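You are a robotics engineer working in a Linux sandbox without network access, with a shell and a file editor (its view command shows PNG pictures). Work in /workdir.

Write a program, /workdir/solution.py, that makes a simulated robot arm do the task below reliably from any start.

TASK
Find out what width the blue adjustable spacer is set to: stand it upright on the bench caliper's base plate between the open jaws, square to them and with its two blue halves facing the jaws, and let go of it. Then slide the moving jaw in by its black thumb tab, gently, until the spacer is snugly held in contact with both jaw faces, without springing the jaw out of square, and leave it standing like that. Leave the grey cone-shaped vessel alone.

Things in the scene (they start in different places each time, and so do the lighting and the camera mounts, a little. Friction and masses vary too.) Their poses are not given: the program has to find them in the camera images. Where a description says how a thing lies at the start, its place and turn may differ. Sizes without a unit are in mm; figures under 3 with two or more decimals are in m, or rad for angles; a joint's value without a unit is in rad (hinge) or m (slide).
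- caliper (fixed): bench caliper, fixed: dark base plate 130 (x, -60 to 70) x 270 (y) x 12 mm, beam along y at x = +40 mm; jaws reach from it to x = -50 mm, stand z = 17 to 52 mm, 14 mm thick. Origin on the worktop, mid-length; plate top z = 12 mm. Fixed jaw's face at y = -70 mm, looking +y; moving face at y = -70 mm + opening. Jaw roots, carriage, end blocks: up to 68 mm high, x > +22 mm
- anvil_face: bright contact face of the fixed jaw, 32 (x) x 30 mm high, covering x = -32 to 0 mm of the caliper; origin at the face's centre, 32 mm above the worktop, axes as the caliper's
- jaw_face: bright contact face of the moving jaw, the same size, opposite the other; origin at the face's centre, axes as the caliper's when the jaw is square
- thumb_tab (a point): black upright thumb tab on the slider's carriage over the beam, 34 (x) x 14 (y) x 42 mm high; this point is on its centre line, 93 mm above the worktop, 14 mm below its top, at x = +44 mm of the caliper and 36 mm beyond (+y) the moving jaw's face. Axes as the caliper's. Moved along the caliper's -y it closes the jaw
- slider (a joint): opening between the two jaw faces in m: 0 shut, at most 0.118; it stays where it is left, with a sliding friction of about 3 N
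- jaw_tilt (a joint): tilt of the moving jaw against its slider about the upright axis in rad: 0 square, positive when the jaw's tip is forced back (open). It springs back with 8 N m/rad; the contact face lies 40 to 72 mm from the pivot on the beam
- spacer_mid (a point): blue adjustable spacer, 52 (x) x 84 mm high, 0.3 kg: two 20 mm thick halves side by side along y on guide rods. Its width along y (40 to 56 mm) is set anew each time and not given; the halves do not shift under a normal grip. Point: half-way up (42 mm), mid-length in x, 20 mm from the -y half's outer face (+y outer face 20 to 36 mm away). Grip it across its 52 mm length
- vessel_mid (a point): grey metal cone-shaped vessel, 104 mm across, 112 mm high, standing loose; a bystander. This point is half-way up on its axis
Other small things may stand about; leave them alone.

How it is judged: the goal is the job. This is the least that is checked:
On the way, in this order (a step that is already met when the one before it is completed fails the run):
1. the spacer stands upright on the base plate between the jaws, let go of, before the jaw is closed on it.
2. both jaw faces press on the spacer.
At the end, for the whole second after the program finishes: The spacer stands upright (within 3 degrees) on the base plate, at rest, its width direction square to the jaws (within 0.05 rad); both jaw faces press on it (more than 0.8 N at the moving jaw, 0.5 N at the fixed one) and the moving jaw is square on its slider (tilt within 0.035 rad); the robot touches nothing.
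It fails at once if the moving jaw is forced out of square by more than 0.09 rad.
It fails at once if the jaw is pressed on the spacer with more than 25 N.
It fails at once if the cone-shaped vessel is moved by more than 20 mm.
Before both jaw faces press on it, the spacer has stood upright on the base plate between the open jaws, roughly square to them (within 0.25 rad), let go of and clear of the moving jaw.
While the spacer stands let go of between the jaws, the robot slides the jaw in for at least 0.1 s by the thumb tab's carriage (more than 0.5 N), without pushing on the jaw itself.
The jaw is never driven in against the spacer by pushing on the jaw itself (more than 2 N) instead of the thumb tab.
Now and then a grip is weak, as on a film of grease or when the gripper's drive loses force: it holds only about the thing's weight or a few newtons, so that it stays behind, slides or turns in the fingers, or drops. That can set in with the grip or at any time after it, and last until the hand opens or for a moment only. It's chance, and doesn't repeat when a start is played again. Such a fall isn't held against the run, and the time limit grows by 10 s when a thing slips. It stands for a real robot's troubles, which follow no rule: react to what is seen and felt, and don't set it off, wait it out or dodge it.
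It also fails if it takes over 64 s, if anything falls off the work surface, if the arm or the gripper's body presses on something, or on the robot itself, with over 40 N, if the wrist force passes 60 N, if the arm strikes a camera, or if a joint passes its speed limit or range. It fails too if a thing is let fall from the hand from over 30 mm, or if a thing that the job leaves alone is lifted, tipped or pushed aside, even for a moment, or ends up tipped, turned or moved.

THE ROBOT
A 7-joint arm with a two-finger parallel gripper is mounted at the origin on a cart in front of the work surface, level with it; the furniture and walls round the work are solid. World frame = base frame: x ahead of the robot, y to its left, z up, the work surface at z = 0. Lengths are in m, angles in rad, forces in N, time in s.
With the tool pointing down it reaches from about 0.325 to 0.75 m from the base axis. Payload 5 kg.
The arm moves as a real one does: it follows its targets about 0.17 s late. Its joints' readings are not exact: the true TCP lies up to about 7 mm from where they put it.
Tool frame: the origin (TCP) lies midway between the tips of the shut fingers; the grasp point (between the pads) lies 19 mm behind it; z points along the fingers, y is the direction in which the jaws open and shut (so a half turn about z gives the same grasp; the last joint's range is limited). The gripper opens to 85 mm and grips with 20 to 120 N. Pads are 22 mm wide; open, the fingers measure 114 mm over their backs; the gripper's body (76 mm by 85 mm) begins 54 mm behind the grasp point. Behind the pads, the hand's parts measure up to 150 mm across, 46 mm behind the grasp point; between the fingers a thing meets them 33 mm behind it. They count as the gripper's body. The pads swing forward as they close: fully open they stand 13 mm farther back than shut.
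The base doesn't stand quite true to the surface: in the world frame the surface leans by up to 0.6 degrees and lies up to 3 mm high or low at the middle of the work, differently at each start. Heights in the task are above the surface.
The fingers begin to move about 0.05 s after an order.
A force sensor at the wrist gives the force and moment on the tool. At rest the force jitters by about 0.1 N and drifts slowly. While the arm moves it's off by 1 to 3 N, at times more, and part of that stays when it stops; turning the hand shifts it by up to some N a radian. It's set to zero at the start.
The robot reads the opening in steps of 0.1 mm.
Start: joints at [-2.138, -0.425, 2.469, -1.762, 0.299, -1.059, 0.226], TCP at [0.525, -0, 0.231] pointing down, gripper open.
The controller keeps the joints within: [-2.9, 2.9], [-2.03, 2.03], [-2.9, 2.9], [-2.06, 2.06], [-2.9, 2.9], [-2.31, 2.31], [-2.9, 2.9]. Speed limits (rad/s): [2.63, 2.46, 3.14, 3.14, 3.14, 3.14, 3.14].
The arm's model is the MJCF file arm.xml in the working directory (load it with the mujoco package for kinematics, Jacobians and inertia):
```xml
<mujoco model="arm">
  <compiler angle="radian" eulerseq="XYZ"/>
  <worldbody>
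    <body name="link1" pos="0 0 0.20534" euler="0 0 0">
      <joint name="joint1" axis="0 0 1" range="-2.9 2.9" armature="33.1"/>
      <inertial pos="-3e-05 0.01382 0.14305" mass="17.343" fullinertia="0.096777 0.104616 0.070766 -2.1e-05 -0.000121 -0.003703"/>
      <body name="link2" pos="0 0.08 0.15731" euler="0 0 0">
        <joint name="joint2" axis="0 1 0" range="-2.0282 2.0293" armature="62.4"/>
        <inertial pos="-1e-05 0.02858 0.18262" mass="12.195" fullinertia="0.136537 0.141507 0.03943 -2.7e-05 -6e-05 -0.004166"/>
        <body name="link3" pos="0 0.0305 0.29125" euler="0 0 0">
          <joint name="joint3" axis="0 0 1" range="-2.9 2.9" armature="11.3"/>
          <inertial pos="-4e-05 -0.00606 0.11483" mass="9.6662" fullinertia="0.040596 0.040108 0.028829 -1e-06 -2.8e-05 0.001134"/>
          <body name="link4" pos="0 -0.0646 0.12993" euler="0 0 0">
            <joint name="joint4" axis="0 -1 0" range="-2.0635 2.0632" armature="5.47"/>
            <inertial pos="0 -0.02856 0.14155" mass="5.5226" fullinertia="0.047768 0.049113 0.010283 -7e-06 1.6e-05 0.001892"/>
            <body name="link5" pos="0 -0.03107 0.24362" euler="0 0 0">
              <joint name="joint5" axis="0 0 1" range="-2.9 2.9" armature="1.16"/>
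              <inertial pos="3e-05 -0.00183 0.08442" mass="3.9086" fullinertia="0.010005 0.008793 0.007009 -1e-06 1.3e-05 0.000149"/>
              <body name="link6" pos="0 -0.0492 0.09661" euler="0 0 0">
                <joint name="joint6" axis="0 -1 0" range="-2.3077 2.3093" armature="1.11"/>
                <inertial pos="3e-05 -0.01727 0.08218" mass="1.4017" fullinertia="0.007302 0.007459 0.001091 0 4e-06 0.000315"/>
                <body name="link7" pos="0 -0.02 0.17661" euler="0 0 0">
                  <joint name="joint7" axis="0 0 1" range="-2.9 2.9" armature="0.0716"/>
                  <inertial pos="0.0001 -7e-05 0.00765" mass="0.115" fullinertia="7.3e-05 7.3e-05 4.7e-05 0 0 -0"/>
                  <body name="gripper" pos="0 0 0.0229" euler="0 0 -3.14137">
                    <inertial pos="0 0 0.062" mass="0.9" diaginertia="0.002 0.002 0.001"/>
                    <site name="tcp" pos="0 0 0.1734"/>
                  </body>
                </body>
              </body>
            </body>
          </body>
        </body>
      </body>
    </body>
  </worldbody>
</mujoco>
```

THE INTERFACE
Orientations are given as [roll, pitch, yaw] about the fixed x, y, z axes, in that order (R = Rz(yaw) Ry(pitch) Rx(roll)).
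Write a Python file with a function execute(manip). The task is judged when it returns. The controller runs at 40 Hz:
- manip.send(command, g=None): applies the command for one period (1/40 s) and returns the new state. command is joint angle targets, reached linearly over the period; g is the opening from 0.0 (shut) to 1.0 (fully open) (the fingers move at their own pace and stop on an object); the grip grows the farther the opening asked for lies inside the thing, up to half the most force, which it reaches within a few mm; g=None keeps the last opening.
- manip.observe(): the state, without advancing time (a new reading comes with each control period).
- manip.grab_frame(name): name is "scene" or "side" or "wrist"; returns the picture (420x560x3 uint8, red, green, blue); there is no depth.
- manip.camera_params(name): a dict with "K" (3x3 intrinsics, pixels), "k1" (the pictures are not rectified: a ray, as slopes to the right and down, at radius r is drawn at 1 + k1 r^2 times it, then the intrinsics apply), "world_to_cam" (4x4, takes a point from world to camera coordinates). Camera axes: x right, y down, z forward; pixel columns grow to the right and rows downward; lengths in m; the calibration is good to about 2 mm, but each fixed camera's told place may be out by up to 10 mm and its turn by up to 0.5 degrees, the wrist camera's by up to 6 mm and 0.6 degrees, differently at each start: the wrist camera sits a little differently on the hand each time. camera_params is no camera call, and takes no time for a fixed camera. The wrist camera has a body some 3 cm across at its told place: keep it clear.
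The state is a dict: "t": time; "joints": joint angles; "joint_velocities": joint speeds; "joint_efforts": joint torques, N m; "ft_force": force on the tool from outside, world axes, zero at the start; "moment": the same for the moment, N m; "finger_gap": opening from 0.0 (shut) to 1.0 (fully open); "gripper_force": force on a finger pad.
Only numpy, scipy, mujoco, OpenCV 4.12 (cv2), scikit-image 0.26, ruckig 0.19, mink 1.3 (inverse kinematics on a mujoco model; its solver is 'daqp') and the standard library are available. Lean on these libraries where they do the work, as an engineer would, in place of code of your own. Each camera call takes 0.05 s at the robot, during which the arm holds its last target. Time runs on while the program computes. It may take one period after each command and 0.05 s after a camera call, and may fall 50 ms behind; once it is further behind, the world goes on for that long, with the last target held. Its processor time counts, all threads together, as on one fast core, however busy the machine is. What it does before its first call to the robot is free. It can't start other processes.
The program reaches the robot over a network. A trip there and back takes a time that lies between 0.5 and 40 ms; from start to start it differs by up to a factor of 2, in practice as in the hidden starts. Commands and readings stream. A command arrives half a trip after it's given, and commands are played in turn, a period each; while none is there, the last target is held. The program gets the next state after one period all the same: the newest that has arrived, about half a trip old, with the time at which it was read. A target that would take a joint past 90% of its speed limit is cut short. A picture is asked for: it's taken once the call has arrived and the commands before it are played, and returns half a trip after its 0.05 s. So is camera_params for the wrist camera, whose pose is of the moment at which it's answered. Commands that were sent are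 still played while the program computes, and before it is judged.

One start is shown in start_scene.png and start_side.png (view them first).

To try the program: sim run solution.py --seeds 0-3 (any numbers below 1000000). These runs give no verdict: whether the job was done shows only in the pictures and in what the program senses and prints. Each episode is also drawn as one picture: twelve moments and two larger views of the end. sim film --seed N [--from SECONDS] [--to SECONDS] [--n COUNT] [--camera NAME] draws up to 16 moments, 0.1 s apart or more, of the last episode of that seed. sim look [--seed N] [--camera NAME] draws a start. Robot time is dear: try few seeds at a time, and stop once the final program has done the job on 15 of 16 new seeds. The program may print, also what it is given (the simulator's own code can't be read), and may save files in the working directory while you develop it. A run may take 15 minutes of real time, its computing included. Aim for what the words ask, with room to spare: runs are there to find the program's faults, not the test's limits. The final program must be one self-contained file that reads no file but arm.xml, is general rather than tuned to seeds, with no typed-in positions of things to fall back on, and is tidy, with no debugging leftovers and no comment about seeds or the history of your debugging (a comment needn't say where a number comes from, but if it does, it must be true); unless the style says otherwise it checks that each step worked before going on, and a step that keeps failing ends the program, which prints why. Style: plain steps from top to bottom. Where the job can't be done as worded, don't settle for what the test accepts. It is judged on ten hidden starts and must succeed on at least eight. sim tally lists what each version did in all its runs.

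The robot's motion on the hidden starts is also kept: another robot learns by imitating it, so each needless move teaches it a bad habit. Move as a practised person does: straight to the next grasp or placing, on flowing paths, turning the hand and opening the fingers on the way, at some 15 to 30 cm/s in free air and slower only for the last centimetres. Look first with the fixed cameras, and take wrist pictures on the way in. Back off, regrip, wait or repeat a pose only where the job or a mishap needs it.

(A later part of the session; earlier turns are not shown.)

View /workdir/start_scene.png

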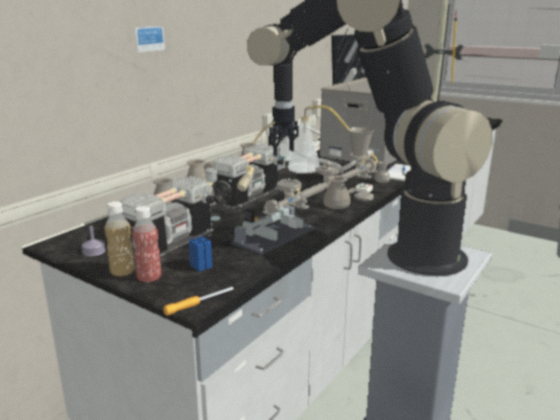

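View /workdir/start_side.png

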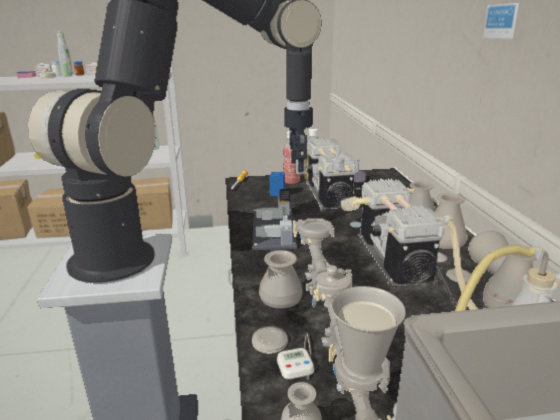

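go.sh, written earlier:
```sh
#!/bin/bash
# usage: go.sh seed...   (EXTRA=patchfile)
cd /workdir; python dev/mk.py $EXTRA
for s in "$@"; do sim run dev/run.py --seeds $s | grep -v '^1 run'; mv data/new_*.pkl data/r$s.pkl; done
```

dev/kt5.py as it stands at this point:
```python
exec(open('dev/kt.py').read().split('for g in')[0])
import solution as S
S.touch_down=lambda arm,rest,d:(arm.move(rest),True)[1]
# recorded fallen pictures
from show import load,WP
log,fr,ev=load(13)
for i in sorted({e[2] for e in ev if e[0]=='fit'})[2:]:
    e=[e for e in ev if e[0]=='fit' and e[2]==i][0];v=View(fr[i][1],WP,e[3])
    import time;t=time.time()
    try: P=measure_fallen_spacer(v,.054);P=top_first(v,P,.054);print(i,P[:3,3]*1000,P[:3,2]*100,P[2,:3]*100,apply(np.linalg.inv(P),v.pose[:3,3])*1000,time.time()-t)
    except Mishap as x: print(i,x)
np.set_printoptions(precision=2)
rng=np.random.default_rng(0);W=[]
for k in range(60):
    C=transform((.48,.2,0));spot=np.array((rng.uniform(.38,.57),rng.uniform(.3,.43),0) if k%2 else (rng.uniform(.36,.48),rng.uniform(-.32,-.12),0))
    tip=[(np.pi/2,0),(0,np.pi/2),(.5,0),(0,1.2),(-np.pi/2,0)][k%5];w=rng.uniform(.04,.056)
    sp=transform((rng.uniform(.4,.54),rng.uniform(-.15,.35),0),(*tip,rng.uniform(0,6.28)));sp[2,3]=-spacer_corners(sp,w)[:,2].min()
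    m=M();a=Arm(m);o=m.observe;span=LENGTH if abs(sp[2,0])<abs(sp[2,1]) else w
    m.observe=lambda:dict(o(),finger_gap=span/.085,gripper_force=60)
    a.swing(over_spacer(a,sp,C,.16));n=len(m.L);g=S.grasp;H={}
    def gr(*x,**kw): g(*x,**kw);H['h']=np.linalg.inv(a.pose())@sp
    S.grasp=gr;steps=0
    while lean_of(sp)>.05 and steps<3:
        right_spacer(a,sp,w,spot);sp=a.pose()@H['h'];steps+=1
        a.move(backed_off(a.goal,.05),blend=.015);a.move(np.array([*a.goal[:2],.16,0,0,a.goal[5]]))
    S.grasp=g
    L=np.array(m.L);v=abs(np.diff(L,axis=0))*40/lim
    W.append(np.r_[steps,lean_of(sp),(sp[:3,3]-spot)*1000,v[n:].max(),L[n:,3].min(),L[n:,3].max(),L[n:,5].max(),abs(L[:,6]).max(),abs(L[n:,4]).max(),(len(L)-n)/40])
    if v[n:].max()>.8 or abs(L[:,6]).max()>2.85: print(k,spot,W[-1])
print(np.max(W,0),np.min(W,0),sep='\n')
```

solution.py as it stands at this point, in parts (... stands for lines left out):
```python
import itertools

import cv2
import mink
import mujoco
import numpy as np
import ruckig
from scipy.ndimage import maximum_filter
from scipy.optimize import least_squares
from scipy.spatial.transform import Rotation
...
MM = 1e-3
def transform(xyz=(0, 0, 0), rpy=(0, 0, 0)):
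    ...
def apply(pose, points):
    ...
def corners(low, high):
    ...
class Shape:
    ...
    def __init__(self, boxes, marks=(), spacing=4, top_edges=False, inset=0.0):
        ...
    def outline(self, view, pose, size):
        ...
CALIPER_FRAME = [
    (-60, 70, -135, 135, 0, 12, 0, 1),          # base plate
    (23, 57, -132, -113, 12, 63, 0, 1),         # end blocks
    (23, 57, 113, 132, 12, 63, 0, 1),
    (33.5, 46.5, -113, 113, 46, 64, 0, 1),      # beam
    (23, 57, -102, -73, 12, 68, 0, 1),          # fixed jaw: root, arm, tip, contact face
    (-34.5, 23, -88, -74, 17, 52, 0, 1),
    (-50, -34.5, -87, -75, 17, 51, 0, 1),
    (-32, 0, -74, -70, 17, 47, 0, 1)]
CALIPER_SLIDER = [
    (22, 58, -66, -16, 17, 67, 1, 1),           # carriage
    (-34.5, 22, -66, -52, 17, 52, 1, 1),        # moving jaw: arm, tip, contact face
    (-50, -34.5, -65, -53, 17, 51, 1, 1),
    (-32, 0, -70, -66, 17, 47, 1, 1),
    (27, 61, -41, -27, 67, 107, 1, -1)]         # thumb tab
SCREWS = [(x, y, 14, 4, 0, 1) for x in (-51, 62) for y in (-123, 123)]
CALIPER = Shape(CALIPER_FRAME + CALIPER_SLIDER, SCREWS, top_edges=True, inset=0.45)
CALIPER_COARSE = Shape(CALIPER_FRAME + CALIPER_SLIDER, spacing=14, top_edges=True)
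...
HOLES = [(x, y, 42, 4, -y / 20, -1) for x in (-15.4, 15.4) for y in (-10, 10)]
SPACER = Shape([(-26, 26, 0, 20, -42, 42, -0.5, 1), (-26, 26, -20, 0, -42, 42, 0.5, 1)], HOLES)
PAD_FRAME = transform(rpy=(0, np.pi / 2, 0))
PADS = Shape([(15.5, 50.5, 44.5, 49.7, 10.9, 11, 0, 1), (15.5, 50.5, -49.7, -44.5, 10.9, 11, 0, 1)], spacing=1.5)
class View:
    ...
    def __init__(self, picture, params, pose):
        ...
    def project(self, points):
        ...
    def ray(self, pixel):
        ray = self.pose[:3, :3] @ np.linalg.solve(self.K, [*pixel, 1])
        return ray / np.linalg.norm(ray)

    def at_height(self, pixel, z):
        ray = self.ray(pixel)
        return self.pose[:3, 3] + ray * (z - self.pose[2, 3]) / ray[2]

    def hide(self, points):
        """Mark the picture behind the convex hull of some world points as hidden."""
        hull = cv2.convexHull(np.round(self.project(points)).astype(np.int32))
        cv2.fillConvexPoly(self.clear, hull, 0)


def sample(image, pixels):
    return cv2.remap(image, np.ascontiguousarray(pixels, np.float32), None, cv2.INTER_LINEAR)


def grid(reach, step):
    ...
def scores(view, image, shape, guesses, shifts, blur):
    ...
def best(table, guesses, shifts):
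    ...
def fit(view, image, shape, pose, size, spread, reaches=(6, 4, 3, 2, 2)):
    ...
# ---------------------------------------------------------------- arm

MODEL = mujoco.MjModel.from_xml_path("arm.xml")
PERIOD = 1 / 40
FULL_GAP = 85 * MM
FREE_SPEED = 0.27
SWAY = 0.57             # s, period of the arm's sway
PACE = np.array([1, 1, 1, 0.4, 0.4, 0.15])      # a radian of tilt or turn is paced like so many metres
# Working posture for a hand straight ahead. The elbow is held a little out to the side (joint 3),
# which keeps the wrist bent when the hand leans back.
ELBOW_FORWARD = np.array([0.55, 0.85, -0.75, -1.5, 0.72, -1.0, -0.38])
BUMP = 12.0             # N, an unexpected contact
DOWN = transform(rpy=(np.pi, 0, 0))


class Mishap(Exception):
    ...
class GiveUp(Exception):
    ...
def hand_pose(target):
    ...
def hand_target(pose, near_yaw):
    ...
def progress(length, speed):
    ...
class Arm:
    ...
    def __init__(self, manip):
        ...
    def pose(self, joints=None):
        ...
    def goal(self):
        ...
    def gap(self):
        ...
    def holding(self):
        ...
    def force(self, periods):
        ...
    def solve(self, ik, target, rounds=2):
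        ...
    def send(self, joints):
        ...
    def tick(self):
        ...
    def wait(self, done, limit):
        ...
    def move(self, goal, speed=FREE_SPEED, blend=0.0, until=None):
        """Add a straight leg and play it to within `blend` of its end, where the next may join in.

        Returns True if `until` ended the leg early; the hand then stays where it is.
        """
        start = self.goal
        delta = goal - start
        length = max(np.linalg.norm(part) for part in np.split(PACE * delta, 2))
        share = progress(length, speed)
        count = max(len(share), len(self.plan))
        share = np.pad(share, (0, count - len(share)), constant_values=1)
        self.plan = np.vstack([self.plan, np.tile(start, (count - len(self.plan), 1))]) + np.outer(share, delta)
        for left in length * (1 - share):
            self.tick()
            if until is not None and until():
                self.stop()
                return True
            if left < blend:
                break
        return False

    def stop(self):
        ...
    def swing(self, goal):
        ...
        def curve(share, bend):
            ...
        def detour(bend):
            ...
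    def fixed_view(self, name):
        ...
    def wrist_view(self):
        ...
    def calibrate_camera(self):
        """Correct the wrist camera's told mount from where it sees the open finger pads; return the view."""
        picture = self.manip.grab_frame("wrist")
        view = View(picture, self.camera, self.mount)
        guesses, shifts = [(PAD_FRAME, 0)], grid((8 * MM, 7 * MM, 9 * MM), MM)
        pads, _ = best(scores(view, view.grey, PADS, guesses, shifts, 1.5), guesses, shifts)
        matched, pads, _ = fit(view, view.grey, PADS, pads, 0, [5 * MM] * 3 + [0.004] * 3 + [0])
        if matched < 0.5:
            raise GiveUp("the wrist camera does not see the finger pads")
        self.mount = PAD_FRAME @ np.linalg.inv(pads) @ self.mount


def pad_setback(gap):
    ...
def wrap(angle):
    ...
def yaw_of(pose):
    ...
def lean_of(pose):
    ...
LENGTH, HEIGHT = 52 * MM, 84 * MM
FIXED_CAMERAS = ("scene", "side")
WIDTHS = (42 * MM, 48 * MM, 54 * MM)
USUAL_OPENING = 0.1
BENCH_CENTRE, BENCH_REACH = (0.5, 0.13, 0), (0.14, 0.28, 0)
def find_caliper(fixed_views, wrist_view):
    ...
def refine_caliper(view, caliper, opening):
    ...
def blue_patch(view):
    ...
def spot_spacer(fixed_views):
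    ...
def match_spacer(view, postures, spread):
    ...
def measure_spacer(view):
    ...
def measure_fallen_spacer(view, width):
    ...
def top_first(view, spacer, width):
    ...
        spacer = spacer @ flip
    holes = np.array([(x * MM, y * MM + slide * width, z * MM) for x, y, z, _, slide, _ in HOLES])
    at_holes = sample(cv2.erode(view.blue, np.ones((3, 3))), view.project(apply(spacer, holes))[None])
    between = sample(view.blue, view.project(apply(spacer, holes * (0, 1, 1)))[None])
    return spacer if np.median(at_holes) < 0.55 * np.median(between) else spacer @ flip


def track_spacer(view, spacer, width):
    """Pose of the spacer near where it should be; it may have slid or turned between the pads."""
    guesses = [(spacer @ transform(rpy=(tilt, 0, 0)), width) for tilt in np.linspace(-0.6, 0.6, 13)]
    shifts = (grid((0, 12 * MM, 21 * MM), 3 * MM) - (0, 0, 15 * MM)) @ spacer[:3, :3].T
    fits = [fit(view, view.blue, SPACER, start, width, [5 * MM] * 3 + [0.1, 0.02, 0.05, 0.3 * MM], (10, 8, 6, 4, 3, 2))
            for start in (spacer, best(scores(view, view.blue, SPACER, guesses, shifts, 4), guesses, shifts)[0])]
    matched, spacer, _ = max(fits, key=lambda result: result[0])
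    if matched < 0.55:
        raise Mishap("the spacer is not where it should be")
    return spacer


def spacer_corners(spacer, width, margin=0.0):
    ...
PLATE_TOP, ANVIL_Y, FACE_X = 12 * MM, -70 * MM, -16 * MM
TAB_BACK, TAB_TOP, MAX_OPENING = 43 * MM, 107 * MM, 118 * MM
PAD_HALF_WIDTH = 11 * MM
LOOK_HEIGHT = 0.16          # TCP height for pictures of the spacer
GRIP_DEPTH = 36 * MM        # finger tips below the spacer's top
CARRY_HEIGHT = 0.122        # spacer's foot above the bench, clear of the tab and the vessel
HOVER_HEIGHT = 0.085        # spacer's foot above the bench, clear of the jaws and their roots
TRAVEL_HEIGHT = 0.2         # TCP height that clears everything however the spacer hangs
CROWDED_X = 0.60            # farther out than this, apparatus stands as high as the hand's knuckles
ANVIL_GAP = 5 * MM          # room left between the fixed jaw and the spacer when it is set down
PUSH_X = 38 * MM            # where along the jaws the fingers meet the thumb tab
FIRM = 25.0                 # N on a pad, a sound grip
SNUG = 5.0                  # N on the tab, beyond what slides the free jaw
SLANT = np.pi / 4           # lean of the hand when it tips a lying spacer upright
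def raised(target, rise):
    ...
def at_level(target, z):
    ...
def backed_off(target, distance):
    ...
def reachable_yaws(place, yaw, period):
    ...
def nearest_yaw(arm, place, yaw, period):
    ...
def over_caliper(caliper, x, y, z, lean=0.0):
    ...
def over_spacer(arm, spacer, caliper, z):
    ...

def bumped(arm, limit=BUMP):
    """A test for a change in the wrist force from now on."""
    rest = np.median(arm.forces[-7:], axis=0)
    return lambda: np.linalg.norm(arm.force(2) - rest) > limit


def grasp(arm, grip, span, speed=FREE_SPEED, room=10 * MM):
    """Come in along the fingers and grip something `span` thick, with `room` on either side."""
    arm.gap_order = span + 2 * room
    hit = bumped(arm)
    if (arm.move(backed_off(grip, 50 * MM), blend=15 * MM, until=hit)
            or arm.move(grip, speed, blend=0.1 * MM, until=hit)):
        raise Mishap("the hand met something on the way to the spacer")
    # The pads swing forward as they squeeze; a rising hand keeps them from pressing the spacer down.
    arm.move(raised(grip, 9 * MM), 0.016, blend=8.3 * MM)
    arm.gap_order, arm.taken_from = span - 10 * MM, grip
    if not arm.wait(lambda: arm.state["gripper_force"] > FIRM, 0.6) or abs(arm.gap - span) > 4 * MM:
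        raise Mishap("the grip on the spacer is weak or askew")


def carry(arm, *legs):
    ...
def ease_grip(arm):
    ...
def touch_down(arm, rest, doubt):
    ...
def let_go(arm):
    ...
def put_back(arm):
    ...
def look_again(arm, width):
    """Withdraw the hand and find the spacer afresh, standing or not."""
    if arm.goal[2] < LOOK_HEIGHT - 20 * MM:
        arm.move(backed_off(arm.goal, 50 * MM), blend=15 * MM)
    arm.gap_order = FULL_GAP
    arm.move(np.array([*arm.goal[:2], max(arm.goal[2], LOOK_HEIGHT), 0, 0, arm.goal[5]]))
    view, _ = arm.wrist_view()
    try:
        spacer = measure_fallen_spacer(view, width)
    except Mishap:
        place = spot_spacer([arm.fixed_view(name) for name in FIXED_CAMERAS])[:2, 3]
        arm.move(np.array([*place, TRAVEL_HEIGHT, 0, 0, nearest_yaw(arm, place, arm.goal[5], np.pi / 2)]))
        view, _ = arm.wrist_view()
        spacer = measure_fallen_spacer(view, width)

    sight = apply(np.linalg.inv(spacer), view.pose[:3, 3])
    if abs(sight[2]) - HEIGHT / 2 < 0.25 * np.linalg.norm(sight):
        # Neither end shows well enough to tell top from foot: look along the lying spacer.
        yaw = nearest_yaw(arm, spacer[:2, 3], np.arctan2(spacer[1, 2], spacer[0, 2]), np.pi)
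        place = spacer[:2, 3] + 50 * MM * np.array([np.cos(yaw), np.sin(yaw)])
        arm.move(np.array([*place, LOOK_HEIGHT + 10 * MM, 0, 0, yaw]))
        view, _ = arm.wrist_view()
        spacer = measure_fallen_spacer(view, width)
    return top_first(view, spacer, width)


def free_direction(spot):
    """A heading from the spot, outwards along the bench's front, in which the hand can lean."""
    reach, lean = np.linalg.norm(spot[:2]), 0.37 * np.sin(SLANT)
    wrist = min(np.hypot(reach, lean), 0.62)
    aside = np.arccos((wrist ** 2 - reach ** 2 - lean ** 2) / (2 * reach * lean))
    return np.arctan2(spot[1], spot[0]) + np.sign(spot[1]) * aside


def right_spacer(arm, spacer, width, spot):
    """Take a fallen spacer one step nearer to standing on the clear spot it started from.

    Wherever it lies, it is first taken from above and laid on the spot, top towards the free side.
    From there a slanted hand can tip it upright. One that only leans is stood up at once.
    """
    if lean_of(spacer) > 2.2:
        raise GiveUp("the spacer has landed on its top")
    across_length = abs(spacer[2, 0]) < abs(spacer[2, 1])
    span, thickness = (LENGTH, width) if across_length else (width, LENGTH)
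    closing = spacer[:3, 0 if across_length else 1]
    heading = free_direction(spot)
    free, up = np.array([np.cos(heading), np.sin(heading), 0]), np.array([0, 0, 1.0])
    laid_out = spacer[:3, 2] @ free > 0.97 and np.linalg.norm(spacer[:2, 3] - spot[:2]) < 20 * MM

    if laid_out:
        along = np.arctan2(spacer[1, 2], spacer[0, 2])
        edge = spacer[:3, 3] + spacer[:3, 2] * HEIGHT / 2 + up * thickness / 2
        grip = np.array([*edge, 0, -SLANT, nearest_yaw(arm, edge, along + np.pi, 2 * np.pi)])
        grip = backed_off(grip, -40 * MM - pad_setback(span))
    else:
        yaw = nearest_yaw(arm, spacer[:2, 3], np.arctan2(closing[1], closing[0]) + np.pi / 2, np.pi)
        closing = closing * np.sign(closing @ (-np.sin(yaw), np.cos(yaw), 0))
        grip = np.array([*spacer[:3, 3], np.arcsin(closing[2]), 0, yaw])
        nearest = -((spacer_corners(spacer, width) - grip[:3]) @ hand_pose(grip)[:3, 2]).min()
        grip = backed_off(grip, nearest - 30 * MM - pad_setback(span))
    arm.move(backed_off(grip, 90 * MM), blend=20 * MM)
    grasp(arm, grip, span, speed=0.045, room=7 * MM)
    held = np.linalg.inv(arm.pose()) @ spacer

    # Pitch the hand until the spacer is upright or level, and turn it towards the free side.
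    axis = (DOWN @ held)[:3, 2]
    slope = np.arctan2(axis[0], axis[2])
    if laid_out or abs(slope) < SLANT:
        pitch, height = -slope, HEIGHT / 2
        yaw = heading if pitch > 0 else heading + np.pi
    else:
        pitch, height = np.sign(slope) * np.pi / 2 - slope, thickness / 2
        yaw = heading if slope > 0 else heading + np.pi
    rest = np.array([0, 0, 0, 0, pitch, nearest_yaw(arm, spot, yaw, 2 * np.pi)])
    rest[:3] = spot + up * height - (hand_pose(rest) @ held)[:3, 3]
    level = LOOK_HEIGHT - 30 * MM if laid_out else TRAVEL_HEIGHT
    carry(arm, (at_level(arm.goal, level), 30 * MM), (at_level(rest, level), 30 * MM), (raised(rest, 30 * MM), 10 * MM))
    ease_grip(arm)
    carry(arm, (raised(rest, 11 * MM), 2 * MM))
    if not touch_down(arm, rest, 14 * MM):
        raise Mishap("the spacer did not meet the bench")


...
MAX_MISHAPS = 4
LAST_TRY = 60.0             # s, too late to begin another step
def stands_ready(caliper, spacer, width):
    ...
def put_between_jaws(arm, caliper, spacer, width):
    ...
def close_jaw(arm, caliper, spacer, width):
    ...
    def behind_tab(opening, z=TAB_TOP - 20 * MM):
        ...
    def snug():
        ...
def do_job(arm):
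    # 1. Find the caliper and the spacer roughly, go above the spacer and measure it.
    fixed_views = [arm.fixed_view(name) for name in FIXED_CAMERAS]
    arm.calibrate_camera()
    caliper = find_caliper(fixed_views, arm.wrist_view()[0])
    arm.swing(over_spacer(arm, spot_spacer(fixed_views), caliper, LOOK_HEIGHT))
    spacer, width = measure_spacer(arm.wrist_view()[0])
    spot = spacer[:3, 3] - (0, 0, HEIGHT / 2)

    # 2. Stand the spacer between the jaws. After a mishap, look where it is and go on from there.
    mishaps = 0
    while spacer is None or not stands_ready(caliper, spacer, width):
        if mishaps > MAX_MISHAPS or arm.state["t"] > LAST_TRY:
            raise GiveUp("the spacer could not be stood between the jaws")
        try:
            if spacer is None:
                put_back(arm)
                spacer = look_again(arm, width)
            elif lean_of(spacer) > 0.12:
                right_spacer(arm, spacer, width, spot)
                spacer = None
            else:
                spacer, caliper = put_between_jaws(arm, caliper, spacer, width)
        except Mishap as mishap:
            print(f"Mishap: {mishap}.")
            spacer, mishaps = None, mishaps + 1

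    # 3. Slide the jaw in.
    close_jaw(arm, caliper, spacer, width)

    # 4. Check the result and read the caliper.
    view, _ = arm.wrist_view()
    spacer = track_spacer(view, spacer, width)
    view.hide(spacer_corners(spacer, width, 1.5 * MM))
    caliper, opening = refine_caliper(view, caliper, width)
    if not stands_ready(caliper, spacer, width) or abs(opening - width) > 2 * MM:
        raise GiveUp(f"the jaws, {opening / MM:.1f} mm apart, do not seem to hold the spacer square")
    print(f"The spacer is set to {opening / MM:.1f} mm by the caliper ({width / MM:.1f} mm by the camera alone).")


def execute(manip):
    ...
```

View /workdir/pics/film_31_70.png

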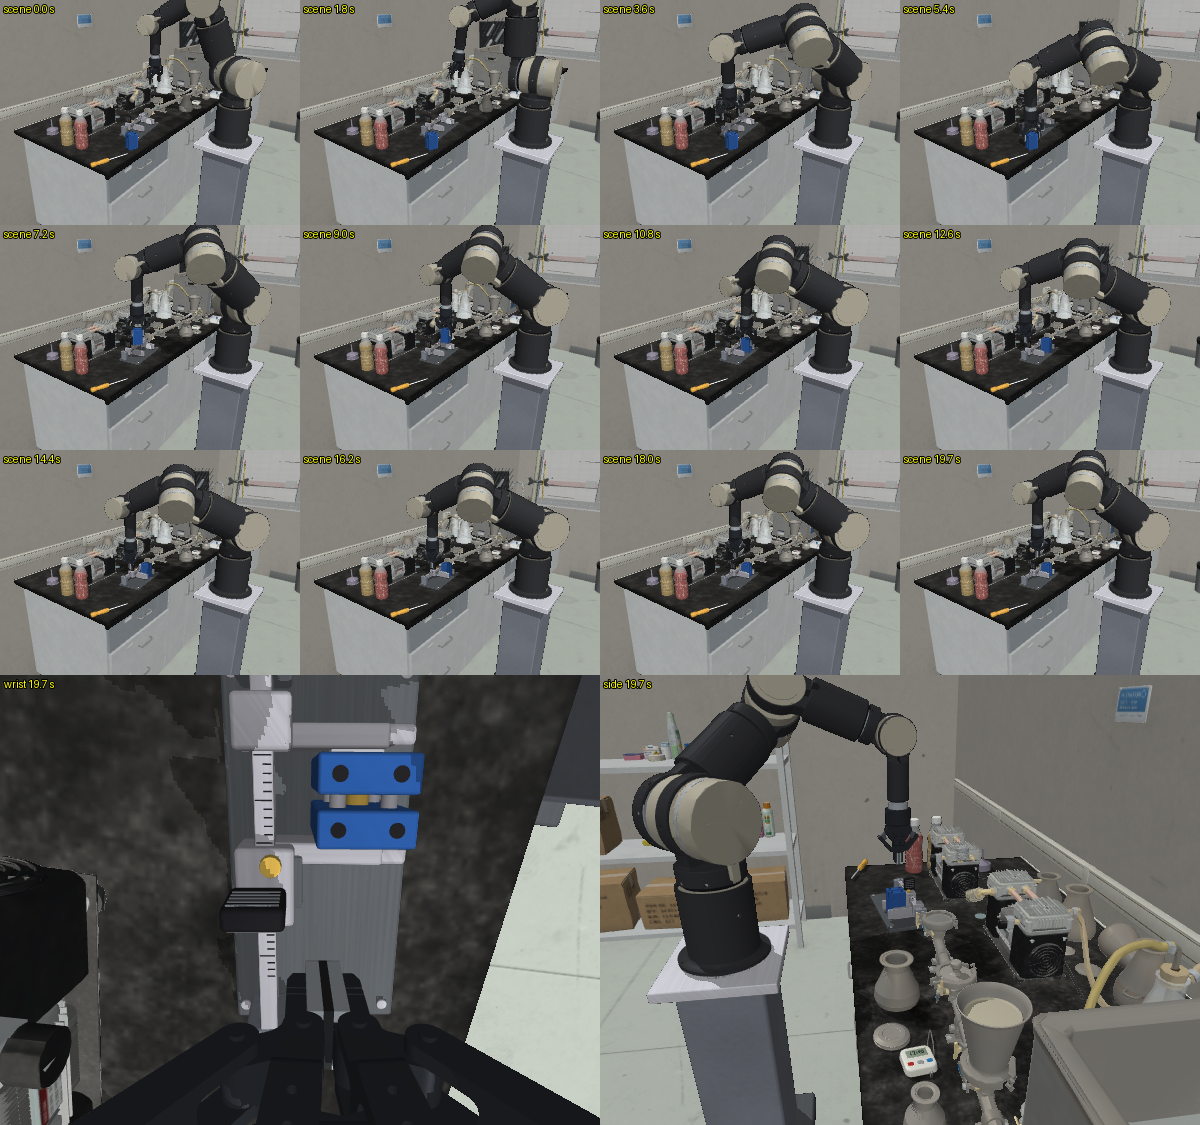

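```bash
cd /workdir && python - <<'E'
s=open('dev/kt5.py').read()
a=s.index('# recorded');b=s.index('np.set_print')
s=s[:a]+s[b:]
s=s.replace("print(k,spot,W[-1])","""
        i,j=np.unravel_index(v[n:].argmax(),v[n:].shape);print(k,spot,'v %.2f joint %d at %.1f of %.1f'%(v[n:].max(),j+1,i/40,(len(L)-n)/40),L[n+i],hand_target(a.pose(L[n+i]),0),'q7max',abs(L[:,6]).max().round(2))""")
open('dev/kt5.py','w').write(s)
E
python dev/kt5.py
```

```text
1 [0.5  0.39 0.  ] v 1.27 joint 7 at 11.2 of 21.9 [ 1.54  1.12 -0.83 -1.56  0.73 -0.36  0.37] [ 0.45  0.43  0.1   0.   -0.58  0.2 ] q7max 2.14
4 [ 0.43 -0.24  0.  ] v 1.23 joint 7 at 10.2 of 21.5 [-0.04  0.72 -0.69 -1.83  1.   -0.51 -0.83] [ 0.42 -0.28  0.12 -0.   -0.39 -0.52] q7max 2.67
5 [0.51 0.35 0.  ] v 1.26 joint 7 at 10.4 of 21.3 [ 1.48  1.13 -0.83 -1.58  0.75 -0.36  0.37] [ 0.47  0.39  0.1   0.   -0.57  0.11] q7max 2.12
8 [ 0.37 -0.15  0.  ] v 1.64 joint 7 at 10.9 of 22.2 [ 0.22  0.67 -0.84 -2.03  1.13 -0.49 -0.88] [ 0.35 -0.19  0.12  0.   -0.36 -0.52] q7max 2.87
11 [0.42 0.42 0.  ] v 1.22 joint 7 at 11.3 of 22.1 [ 1.7   1.08 -0.83 -1.62  0.71 -0.37  0.41] [ 0.38  0.45  0.11  0.   -0.55  0.29] q7max 2.07
12 [ 0.41 -0.13  0.  ] v 1.18 joint 7 at 4.1 of 8.8 [ 0.51  0.44 -0.71 -1.88  0.64 -0.7  -0.82] [ 0.43 -0.03  0.2  -0.   -0.32  0.26] q7max 2.68
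13 [0.56 0.36 0.  ] v 1.30 joint 7 at 12.1 of 22.8 [ 1.43  1.17 -0.83 -1.5   0.72 -0.36  0.41] [ 0.51  0.4   0.1   0.   -0.6   0.1 ] q7max 2.11
14 [ 0.41 -0.17  0.  ] v 1.41 joint 7 at 9.6 of 20.9 [ 0.08  0.62 -0.67 -1.98  1.03 -0.44 -0.91] [ 0.4  -0.21  0.12 -0.   -0.39 -0.41] q7max 2.81
15 [0.56 0.43 0.  ] v 0.87 joint 7 at 13.3 of 20.2 [ 1.31  1.1  -0.69 -1.33  0.28 -0.51  0.8 ] [ 0.55  0.43  0.13  0.   -0.56  0.03] q7max 2.18
16 [ 0.38 -0.13  0.  ] v 0.79 joint 7 at 14.4 of 20.8 [ 0.16  0.66 -0.78 -1.91  1.   -0.76 -1.46] [ 0.38 -0.13  0.13 -0.   -0.28  0.23] q7max 2.87
18 [ 0.36 -0.17  0.  ] v 1.60 joint 7 at 10.7 of 22.0 [ 0.16  0.65 -0.81 -2.03  1.09 -0.47 -0.84] [ 0.35 -0.21  0.13  0.   -0.36 -0.57] q7max 2.87
19 [0.52 0.37 0.  ] v 0.81 joint 7 at 12.5 of 19.3 [ 1.31  1.03 -0.7  -1.44  0.3  -0.55  0.84] [ 0.52  0.37  0.13  0.   -0.49 -0.1 ] q7max 2.04
20 [ 0.4  -0.23  0.  ] v 1.33 joint 7 at 9.7 of 21.0 [-0.05  0.66 -0.68 -1.92  1.01 -0.47 -0.88] [ 0.38 -0.27  0.12 -0.   -0.39 -0.54] q7max 2.76
21 [0.55 0.33 0.  ] v 0.81 joint 7 at 13.7 of 20.4 [ 1.25  1.03 -0.7  -1.44  0.3  -0.55  0.84] [ 0.54  0.34  0.13  0.   -0.49 -0.16] q7max 2.04
23 [0.56 0.35 0.  ] v 0.83 joint 7 at 13.9 of 20.6 [ 1.23  1.05 -0.7  -1.4   0.31 -0.54  0.78] [ 0.56  0.35  0.13  0.   -0.51 -0.1 ] q7max 2.45
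24 [ 0.41 -0.14  0.  ] v 1.50 joint 7 at 10.2 of 21.5 [ 0.19  0.62 -0.68 -2.01  1.03 -0.41 -0.87] [ 0.4  -0.17  0.12 -0.   -0.38 -0.38] q7max 2.86
28 [ 0.47 -0.22  0.  ] v 0.88 joint 7 at 5.4 of 21.4 [ 0.23  0.68 -0.72 -1.56  0.66 -0.9  -0.71] [ 0.49 -0.14  0.2  -0.   -0.24  0.01] q7max 2.62
29 [0.55 0.41 0.  ] v 1.34 joint 7 at 10.7 of 21.4 [ 1.46  1.18 -0.83 -1.47  0.75 -0.35  0.36] [ 0.5   0.43  0.1   0.   -0.61  0.18] q7max 2.22
30 [ 0.46 -0.27  0.  ] v 1.16 joint 7 at 10.6 of 21.9 [-0.08  0.8  -0.7  -1.72  1.01 -0.56 -0.8 ] [ 0.44 -0.3   0.12 -0.   -0.39 -0.54] q7max 2.57
33 [0.57 0.38 0.  ] v 0.85 joint 7 at 13.7 of 20.6 [ 1.26  1.07 -0.69 -1.37  0.29 -0.53  0.8 ] [ 0.56  0.38  0.13  0.   -0.53 -0.06] q7max 2.13
34 [ 0.43 -0.2   0.  ] v 1.30 joint 7 at 9.7 of 20.9 [ 0.04  0.67 -0.68 -1.9   1.01 -0.48 -0.86] [ 0.41 -0.23  0.12 -0.   -0.39 -0.45] q7max 2.73
35 [0.41 0.35 0.  ] v 1.20 joint 7 at 10.9 of 21.9 [ 1.68  1.06 -0.84 -1.73  0.72 -0.35  0.46] [ 0.38  0.39  0.1   0.   -0.53  0.15] q7max 2.08
38 [ 0.44 -0.26  0.  ] v 1.18 joint 7 at 10.7 of 21.9 [-0.09  0.74 -0.69 -1.79  1.02 -0.54 -0.86] [ 0.42 -0.3   0.12 -0.   -0.39 -0.54] q7max 2.64
40 [ 0.38 -0.13  0.  ] v 0.79 joint 7 at 14.0 of 20.4 [ 0.15  0.66 -0.78 -1.9   1.   -0.77 -1.45] [ 0.38 -0.13  0.13 -0.   -0.28  0.23] q7max 2.87
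41 [0.5  0.42 0.  ] v 1.30 joint 7 at 11.2 of 21.9 [ 1.55  1.15 -0.83 -1.52  0.73 -0.36  0.39] [ 0.46  0.45  0.1   0.   -0.6   0.22] q7max 2.47
42 [ 0.48 -0.16  0.  ] v 1.00 joint 7 at 4.0 of 8.8 [ 0.55  0.55 -0.72 -1.74  0.7  -0.78 -0.86] [ 0.47  0.01  0.2  -0.   -0.31  0.36] q7max 2.51
43 [0.51 0.4  0.  ] v 0.82 joint 7 at 13.7 of 20.5 [ 1.35  1.04 -0.7  -1.41  0.3  -0.55  0.82] [ 0.51  0.41  0.13  0.   -0.51 -0.02] q7max 2.08
45 [0.52 0.41 0.  ] v 1.33 joint 7 at 11.8 of 22.6 [ 1.52  1.18 -0.83 -1.5   0.75 -0.35  0.4 ] [ 0.47  0.44  0.09  0.   -0.6   0.19] q7max 2.2
49 [0.46 0.38 0.  ] v 1.23 joint 7 at 10.3 of 21.2 [ 1.58  1.1  -0.83 -1.62  0.74 -0.37  0.39] [ 0.42  0.41  0.1   0.   -0.55  0.18] q7max 2.08
53 [0.42 0.41 0.  ] v 1.19 joint 7 at 10.9 of 21.8 [ 1.7   1.07 -0.83 -1.63  0.7  -0.38  0.42] [ 0.37  0.45  0.11  0.   -0.54  0.28] q7max 2.01
55 [0.56 0.33 0.  ] v 0.82 joint 7 at 13.8 of 20.6 [ 1.22  1.03 -0.7  -1.42  0.31 -0.55  0.8 ] [ 0.55  0.33  0.13  0.   -0.49 -0.15] q7max 2.06
56 [ 0.45 -0.21  0.  ] v 1.23 joint 7 at 9.3 of 20.6 [ 0.04  0.72 -0.69 -1.82  1.01 -0.52 -0.84] [ 0.44 -0.24  0.12 -0.   -0.39 -0.44] q7max 2.66
58 [ 0.41 -0.12  0.  ] v 1.46 joint 7 at 10.3 of 21.6 [ 0.2   0.6  -0.7  -2.02  1.03 -0.43 -0.9 ] [ 0.39 -0.17  0.12 -0.   -0.38 -0.34] q7max 2.87
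[ 2.    0.   -0.    0.   42.    1.64 -1.33  0.05 -0.35  2.87  1.67 22.82]
[ 1.    0.   -0.   -0.   42.    0.23 -2.03 -1.38 -1.02  1.16  0.79  7.95]
```

```bash
cd /workdir && python dev/show.py 13 | tail -20; cat dev/show.py
```

View /workdir/a.png

```text
      fit PADS 0.90;
find_caliper    0.28-0.92 [474.0 201.5 0.0|0.000 0.000 -0.160]
spot_spacer     0.92-0.97 [454.3 -154.9 43.4|0.000 0.000 1.571]      fit SPACER 0.99;      fit SPACER 0.99;      fit SPACER 0.77;      fit SPACER 0.57;
measure_spacer  3.91-4.03 [461.4 -150.6 34.5|-0.002 -0.003 1.553] 0.0541
grasp           4.03-5.80 
put_back        7.08-7.22       fit SPACER 0.62;      fit SPACER 0.61;      fit SPACER 0.83;      fit SPACER 0.84;      fit SPACER 0.84;      fit SPACER 0.84;      fit SPACER 0.63;      fit SPACER 0.61;      fit SPACER 0.61;      fit SPACER 0.41;      fit SPACER 0.42;      fit SPACER 0.42;      fit SPACER 0.63;      fit SPACER 0.29;      fit SPACER 0.56;      fit SPACER 0.85;
measure_fallen_spacer 8.11-8.27 [503.1 -17.9 18.0|1.513 1.557 2.226]      fit SPACER 0.70;      fit SPACER 0.65;      fit SPACER 0.69;      fit SPACER 0.69;      fit SPACER 0.69;      fit SPACER 0.70;      fit SPACER 0.56;      fit SPACER 0.65;      fit SPACER 0.40;      fit SPACER 0.47;      fit SPACER 0.69;      fit SPACER 0.45;      fit SPACER 0.65;      fit SPACER 0.63;      fit SPACER 0.36;      fit SPACER 0.37;
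measure_fallen_spacer 9.60-9.78 [505.4 -15.7 24.4|1.454 0.039 -0.865]
look_again      7.22-9.78 [505.4 -15.7 24.4|1.454 0.039 -0.865]
import sys,pickle;sys.path[:0]=['.','dev']
import solution as V
from solution import *
from util import *
np.set_printoptions(precision=1,suppress=True,linewidth=200)
d=mujoco.MjData(MODEL)
def fk(q):
    d.qpos[:]=q;mujoco.mj_kinematics(MODEL,d);T=np.eye(4);T[:3,:3]=d.site_xmat[0].reshape(3,3);T[:3,3]=d.site_xpos[0];return T
WP=pickle.load(open('data/s0.pkl','rb'))['wrist'][1]
def load(s):
    o=([],[],[]);f=open(f'data/r{s}.pkl','rb')
    try:
        while 1: k,x=pickle.load(f);o[k].append(x)
    except Exception: return o
def pics(s):
    log,fr,ev=load(s);out=[]
    for i,(n,im,st) in enumerate(fr):
        es=[e for e in ev if e[0]=='fit' and e[2]==i and e[4]!='PADS']
        if n!='wrist' or i<4: continue
        img=cv2.resize((255*(cv2.undistort(im,WP['K'],np.array([WP['k1'],0,0,0]))[...,::-1]/255.)**.7).astype(np.uint8),None,fx=1.5,fy=1.5)
        for k in ('SPACER','CALIPER'):
            c=[e for e in es if e[4]==k]
            if c: e=max(c,key=lambda e:e[5][0]);overlay(V,View(im,WP,e[3]),getattr(V,k),e[5][1],e[5][2],f=1.5,img=img)
        cv2.putText(img,'%s t=%.1f'%(s,st['t']),(5,20),0,.6,(0,255,255));out.append(img)
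    return out
def events(s):
    for e in load(s)[2]:
        if e[0]=='fit': print('      fit',e[4],'%.2f'%e[5][0],end=';')
        else: print('\n%-15s %.2f-%.2f %s'%e,end='')
    print()
def trace(s,a,b,k=2):
    for q,g,st in load(s)[0][::k]:
        if a<=st['t']<=b: print('%.2f'%st['t'],fk(q)[:3,3]*1000,fk(st['joints'])[:3,3]*1000,st['ft_force'],'gap %.1f/%.0f F %.0f'%(st['finger_gap']*85,g*85,st['gripper_force']))
if __name__=='__main__':
    s=sys.argv[1]
    if len(sys.argv)>2: trace(s,*map(float,sys.argv[2:4]),*map(int,sys.argv[4:]))
    else: events(s);tile(pics(s),2,'a.png')
```

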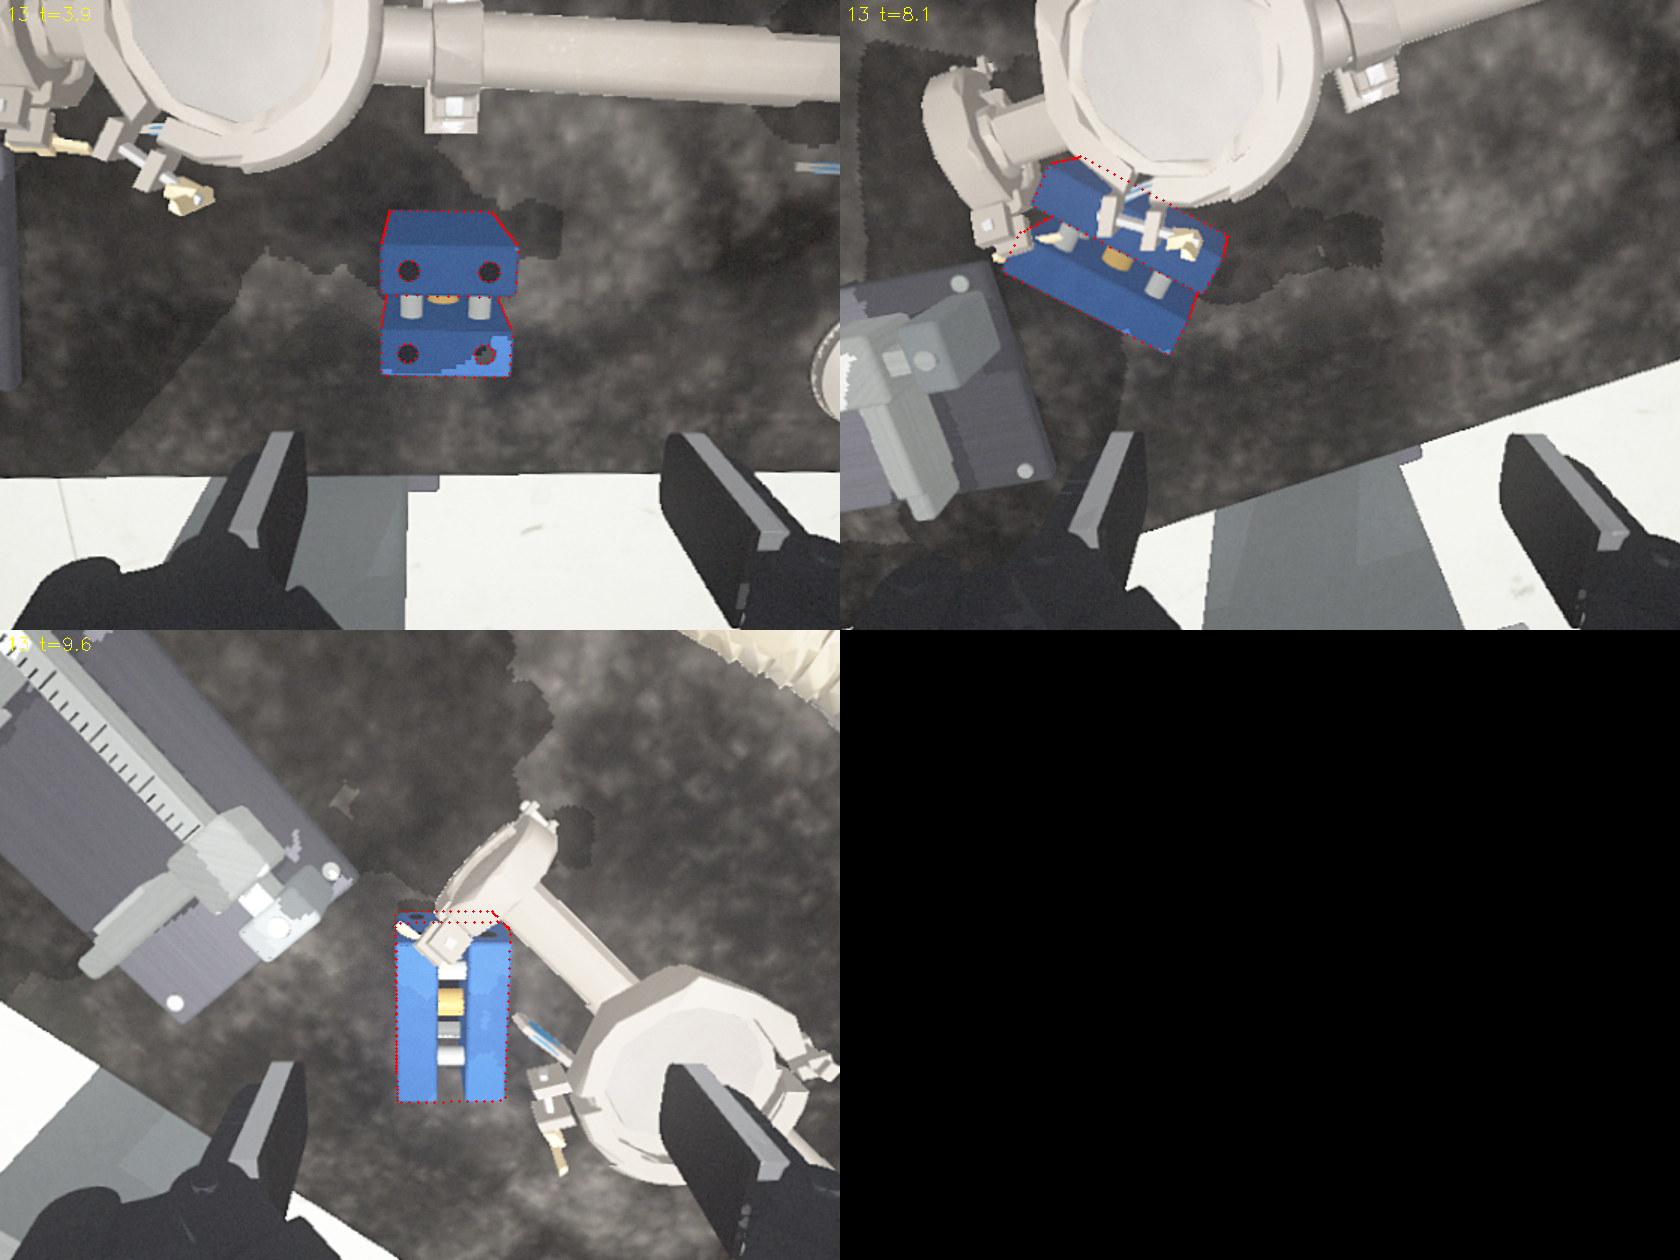

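```bash
cd /workdir && cp solution.py dev/sol_v13.py && python - <<'E'
s=open('solution.py').read()
def R(a,b):
    global s
    assert s.count(a)==1,(a,s.count(a)); s=s.replace(a,b)
R("import itertools\n",'''"""Measure the blue spacer with the bench caliper.

Things are found by fitting edge models to the camera pictures; contacts are found by the wrist force.
The steps of the job are in `do_job`, at the end.
"""
import itertools
''')
R("PACE = np.array([1, 1, 1, 0.4, 0.4, 0.15])      # a radian of tilt or turn is paced like so many metres\n",
  "TILT_PACE, TURN_PACE = 0.4, 0.15        # a radian of either is paced like so many metres\n")
R("""        length = max(np.linalg.norm(part) for part in np.split(PACE * delta, 2))
""","""        way, tilt, turn = (np.linalg.norm(part) for part in np.split(delta, (3, 5)))
        length = max(way, TILT_PACE * tilt + TURN_PACE * turn * (1 + tilt))
""")
R("open finger pads; return the view.","open finger pads.")
R('''    def hide(self, points):
        """Mark the picture behind the convex hull of some world points as hidden."""
        hull = cv2.convexHull(np.round(self.project(points)).astype(np.int32))
        cv2.fillConvexPoly(self.clear, hull, 0)
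''','''    def hull(self, points):
        return cv2.convexHull(np.round(self.project(points)).astype(np.int32))

    def hide(self, points):
        """Mark the picture behind the convex hull of some world points as hidden."""
        cv2.fillConvexPoly(self.clear, self.hull(points), 0)
''')
R('''def track_spacer(''','''def hemmed_in(view, spacer, width):
    """Does something bright, unlike the dark bench, show close around the spacer?"""
    ring = np.zeros_like(view.is_blue)
    for margin, value in ((25 * MM, 1), (3 * MM, 0)):
        cv2.fillConvexPoly(ring, view.hull(spacer_corners(spacer, width, margin)), value)
    return np.mean(view.grey[ring * view.clear > 0] > 11.5) > 0.08


def track_spacer(''')
R('''def grasp(arm, grip, span, speed=FREE_SPEED, room=10 * MM):
    """Come in along the fingers and grip something `span` thick, with `room` on either side."""''',
'''def grasp(arm, grip, span, room=10 * MM, approach=50 * MM, speed=FREE_SPEED):
    """Grip something `span` thick, coming in along the fingers with `room` on either side."""''')
R("arm.move(backed_off(grip, 50 * MM), blend=15 * MM, until=hit)","arm.move(backed_off(grip, approach), blend=15 * MM, until=hit)")
R('''find the spacer afresh, standing or not."""''','''find the spacer afresh, standing or not; also whether it is hemmed in."""''')
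R("    return top_first(view, spacer, width)\n","    return top_first(view, spacer, width), hemmed_in(view, spacer, width)\n")
R("def right_spacer(arm, spacer, width, spot):","def right_spacer(arm, spacer, width, spot, cramped):")
R('''    arm.move(backed_off(grip, 90 * MM), blend=20 * MM)
    grasp(arm, grip, span, speed=0.045, room=7 * MM)
''','''    if cramped and not laid_out:
        grasp(arm, grip, span, room=6 * MM, approach=max(0.11 - grip[2], 40 * MM), speed=0.012)
    else:
        grasp(arm, grip, span, room=8 * MM, approach=90 * MM, speed=0.08)
''')
R("    mishaps = 0\n","    mishaps, cramped = 0, False\n")
R("spacer = look_again(arm, width)","spacer, cramped = look_again(arm, width)")
R("right_spacer(arm, spacer, width, spot)\n","right_spacer(arm, spacer, width, spot, cramped)\n")
open('solution.py','w').write(s)
E
sed -i 's/right_spacer(a,sp,w,spot)/right_spacer(a,sp,w,spot,False)/' dev/kt5.py; python dev/kt5.py
(cat dev/x2.py; echo DROP=1.0) > dev/x.py; EXTRA=dev/x.py dev/go.sh 1; python dev/show.py 1 | sed 's/ *fit SPACER [0-9.]*;//g'
```

```text
8 [ 0.37 -0.15  0.  ] v 0.82 joint 7 at 12.5 of 28.9 [ 0.22  0.67 -0.84 -2.03  1.12 -0.49 -0.87] [ 0.35 -0.19  0.13  0.   -0.36 -0.52] q7max 2.87
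16 [ 0.38 -0.13  0.  ] v 0.67 joint 7 at 5.1 of 24.6 [ 0.4   0.65 -0.74 -1.61  0.48 -1.07 -1.11] [ 0.41 -0.08  0.2  -0.   -0.    0.64] q7max 2.87
18 [ 0.36 -0.17  0.  ] v 0.81 joint 7 at 12.3 of 28.7 [ 0.16  0.65 -0.8  -2.03  1.07 -0.46 -0.82] [ 0.35 -0.21  0.13  0.   -0.36 -0.57] q7max 2.87
24 [ 0.41 -0.14  0.  ] v 0.72 joint 7 at 11.2 of 27.5 [ 0.2   0.64 -0.7  -2.    1.06 -0.43 -0.88] [ 0.4  -0.17  0.12 -0.   -0.38 -0.38] q7max 2.86
40 [ 0.38 -0.13  0.  ] v 0.68 joint 7 at 4.7 of 24.2 [ 0.52  0.63 -0.74 -1.65  0.47 -1.05 -1.1 ] [ 0.4  -0.04  0.2  -0.   -0.    0.74] q7max 2.87
58 [ 0.41 -0.12  0.  ] v 0.70 joint 7 at 11.2 of 27.6 [ 0.21  0.61 -0.7  -2.01  1.04 -0.43 -0.9 ] [ 0.39 -0.17  0.12 -0.   -0.38 -0.35] q7max 2.87
[ 2.    0.   -0.    0.   42.    0.82 -1.33  0.05 -0.33  2.87  1.67 30.05]
[ 1.    0.   -0.   -0.   42.    0.2  -2.03 -1.37 -1.02  1.16  0.79  8.03]
seed 1: ran (8.66 s, 0.15 s of it while the program computed)
  peaks (forces smoothed over 0.04 s; joint_speed as a share of its limit): {'wrist_N': 4.29, 'joint_speed': 0.64}
  printed:
    Mishap: the spacer slipped out of the hand.
    Stopped: the spacer is not in sight.
seed 1 drawn, picture: /workdir/pics/film_33_1.png
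      fit PADS 0.94;
find_caliper    0.23-0.38 [519.5 227.5 0.0|0.000 0.000 0.160]
spot_spacer     0.38-0.38 [381.0 -278.5 39.4|0.000 0.000 0.873]
measure_spacer  3.34-3.34 [378.4 -281.0 35.5|0.004 -0.001 0.839] 0.0476
grasp           3.34-5.12 
put_back        6.22-6.37
```

View /workdir/pics/film_33_1.png

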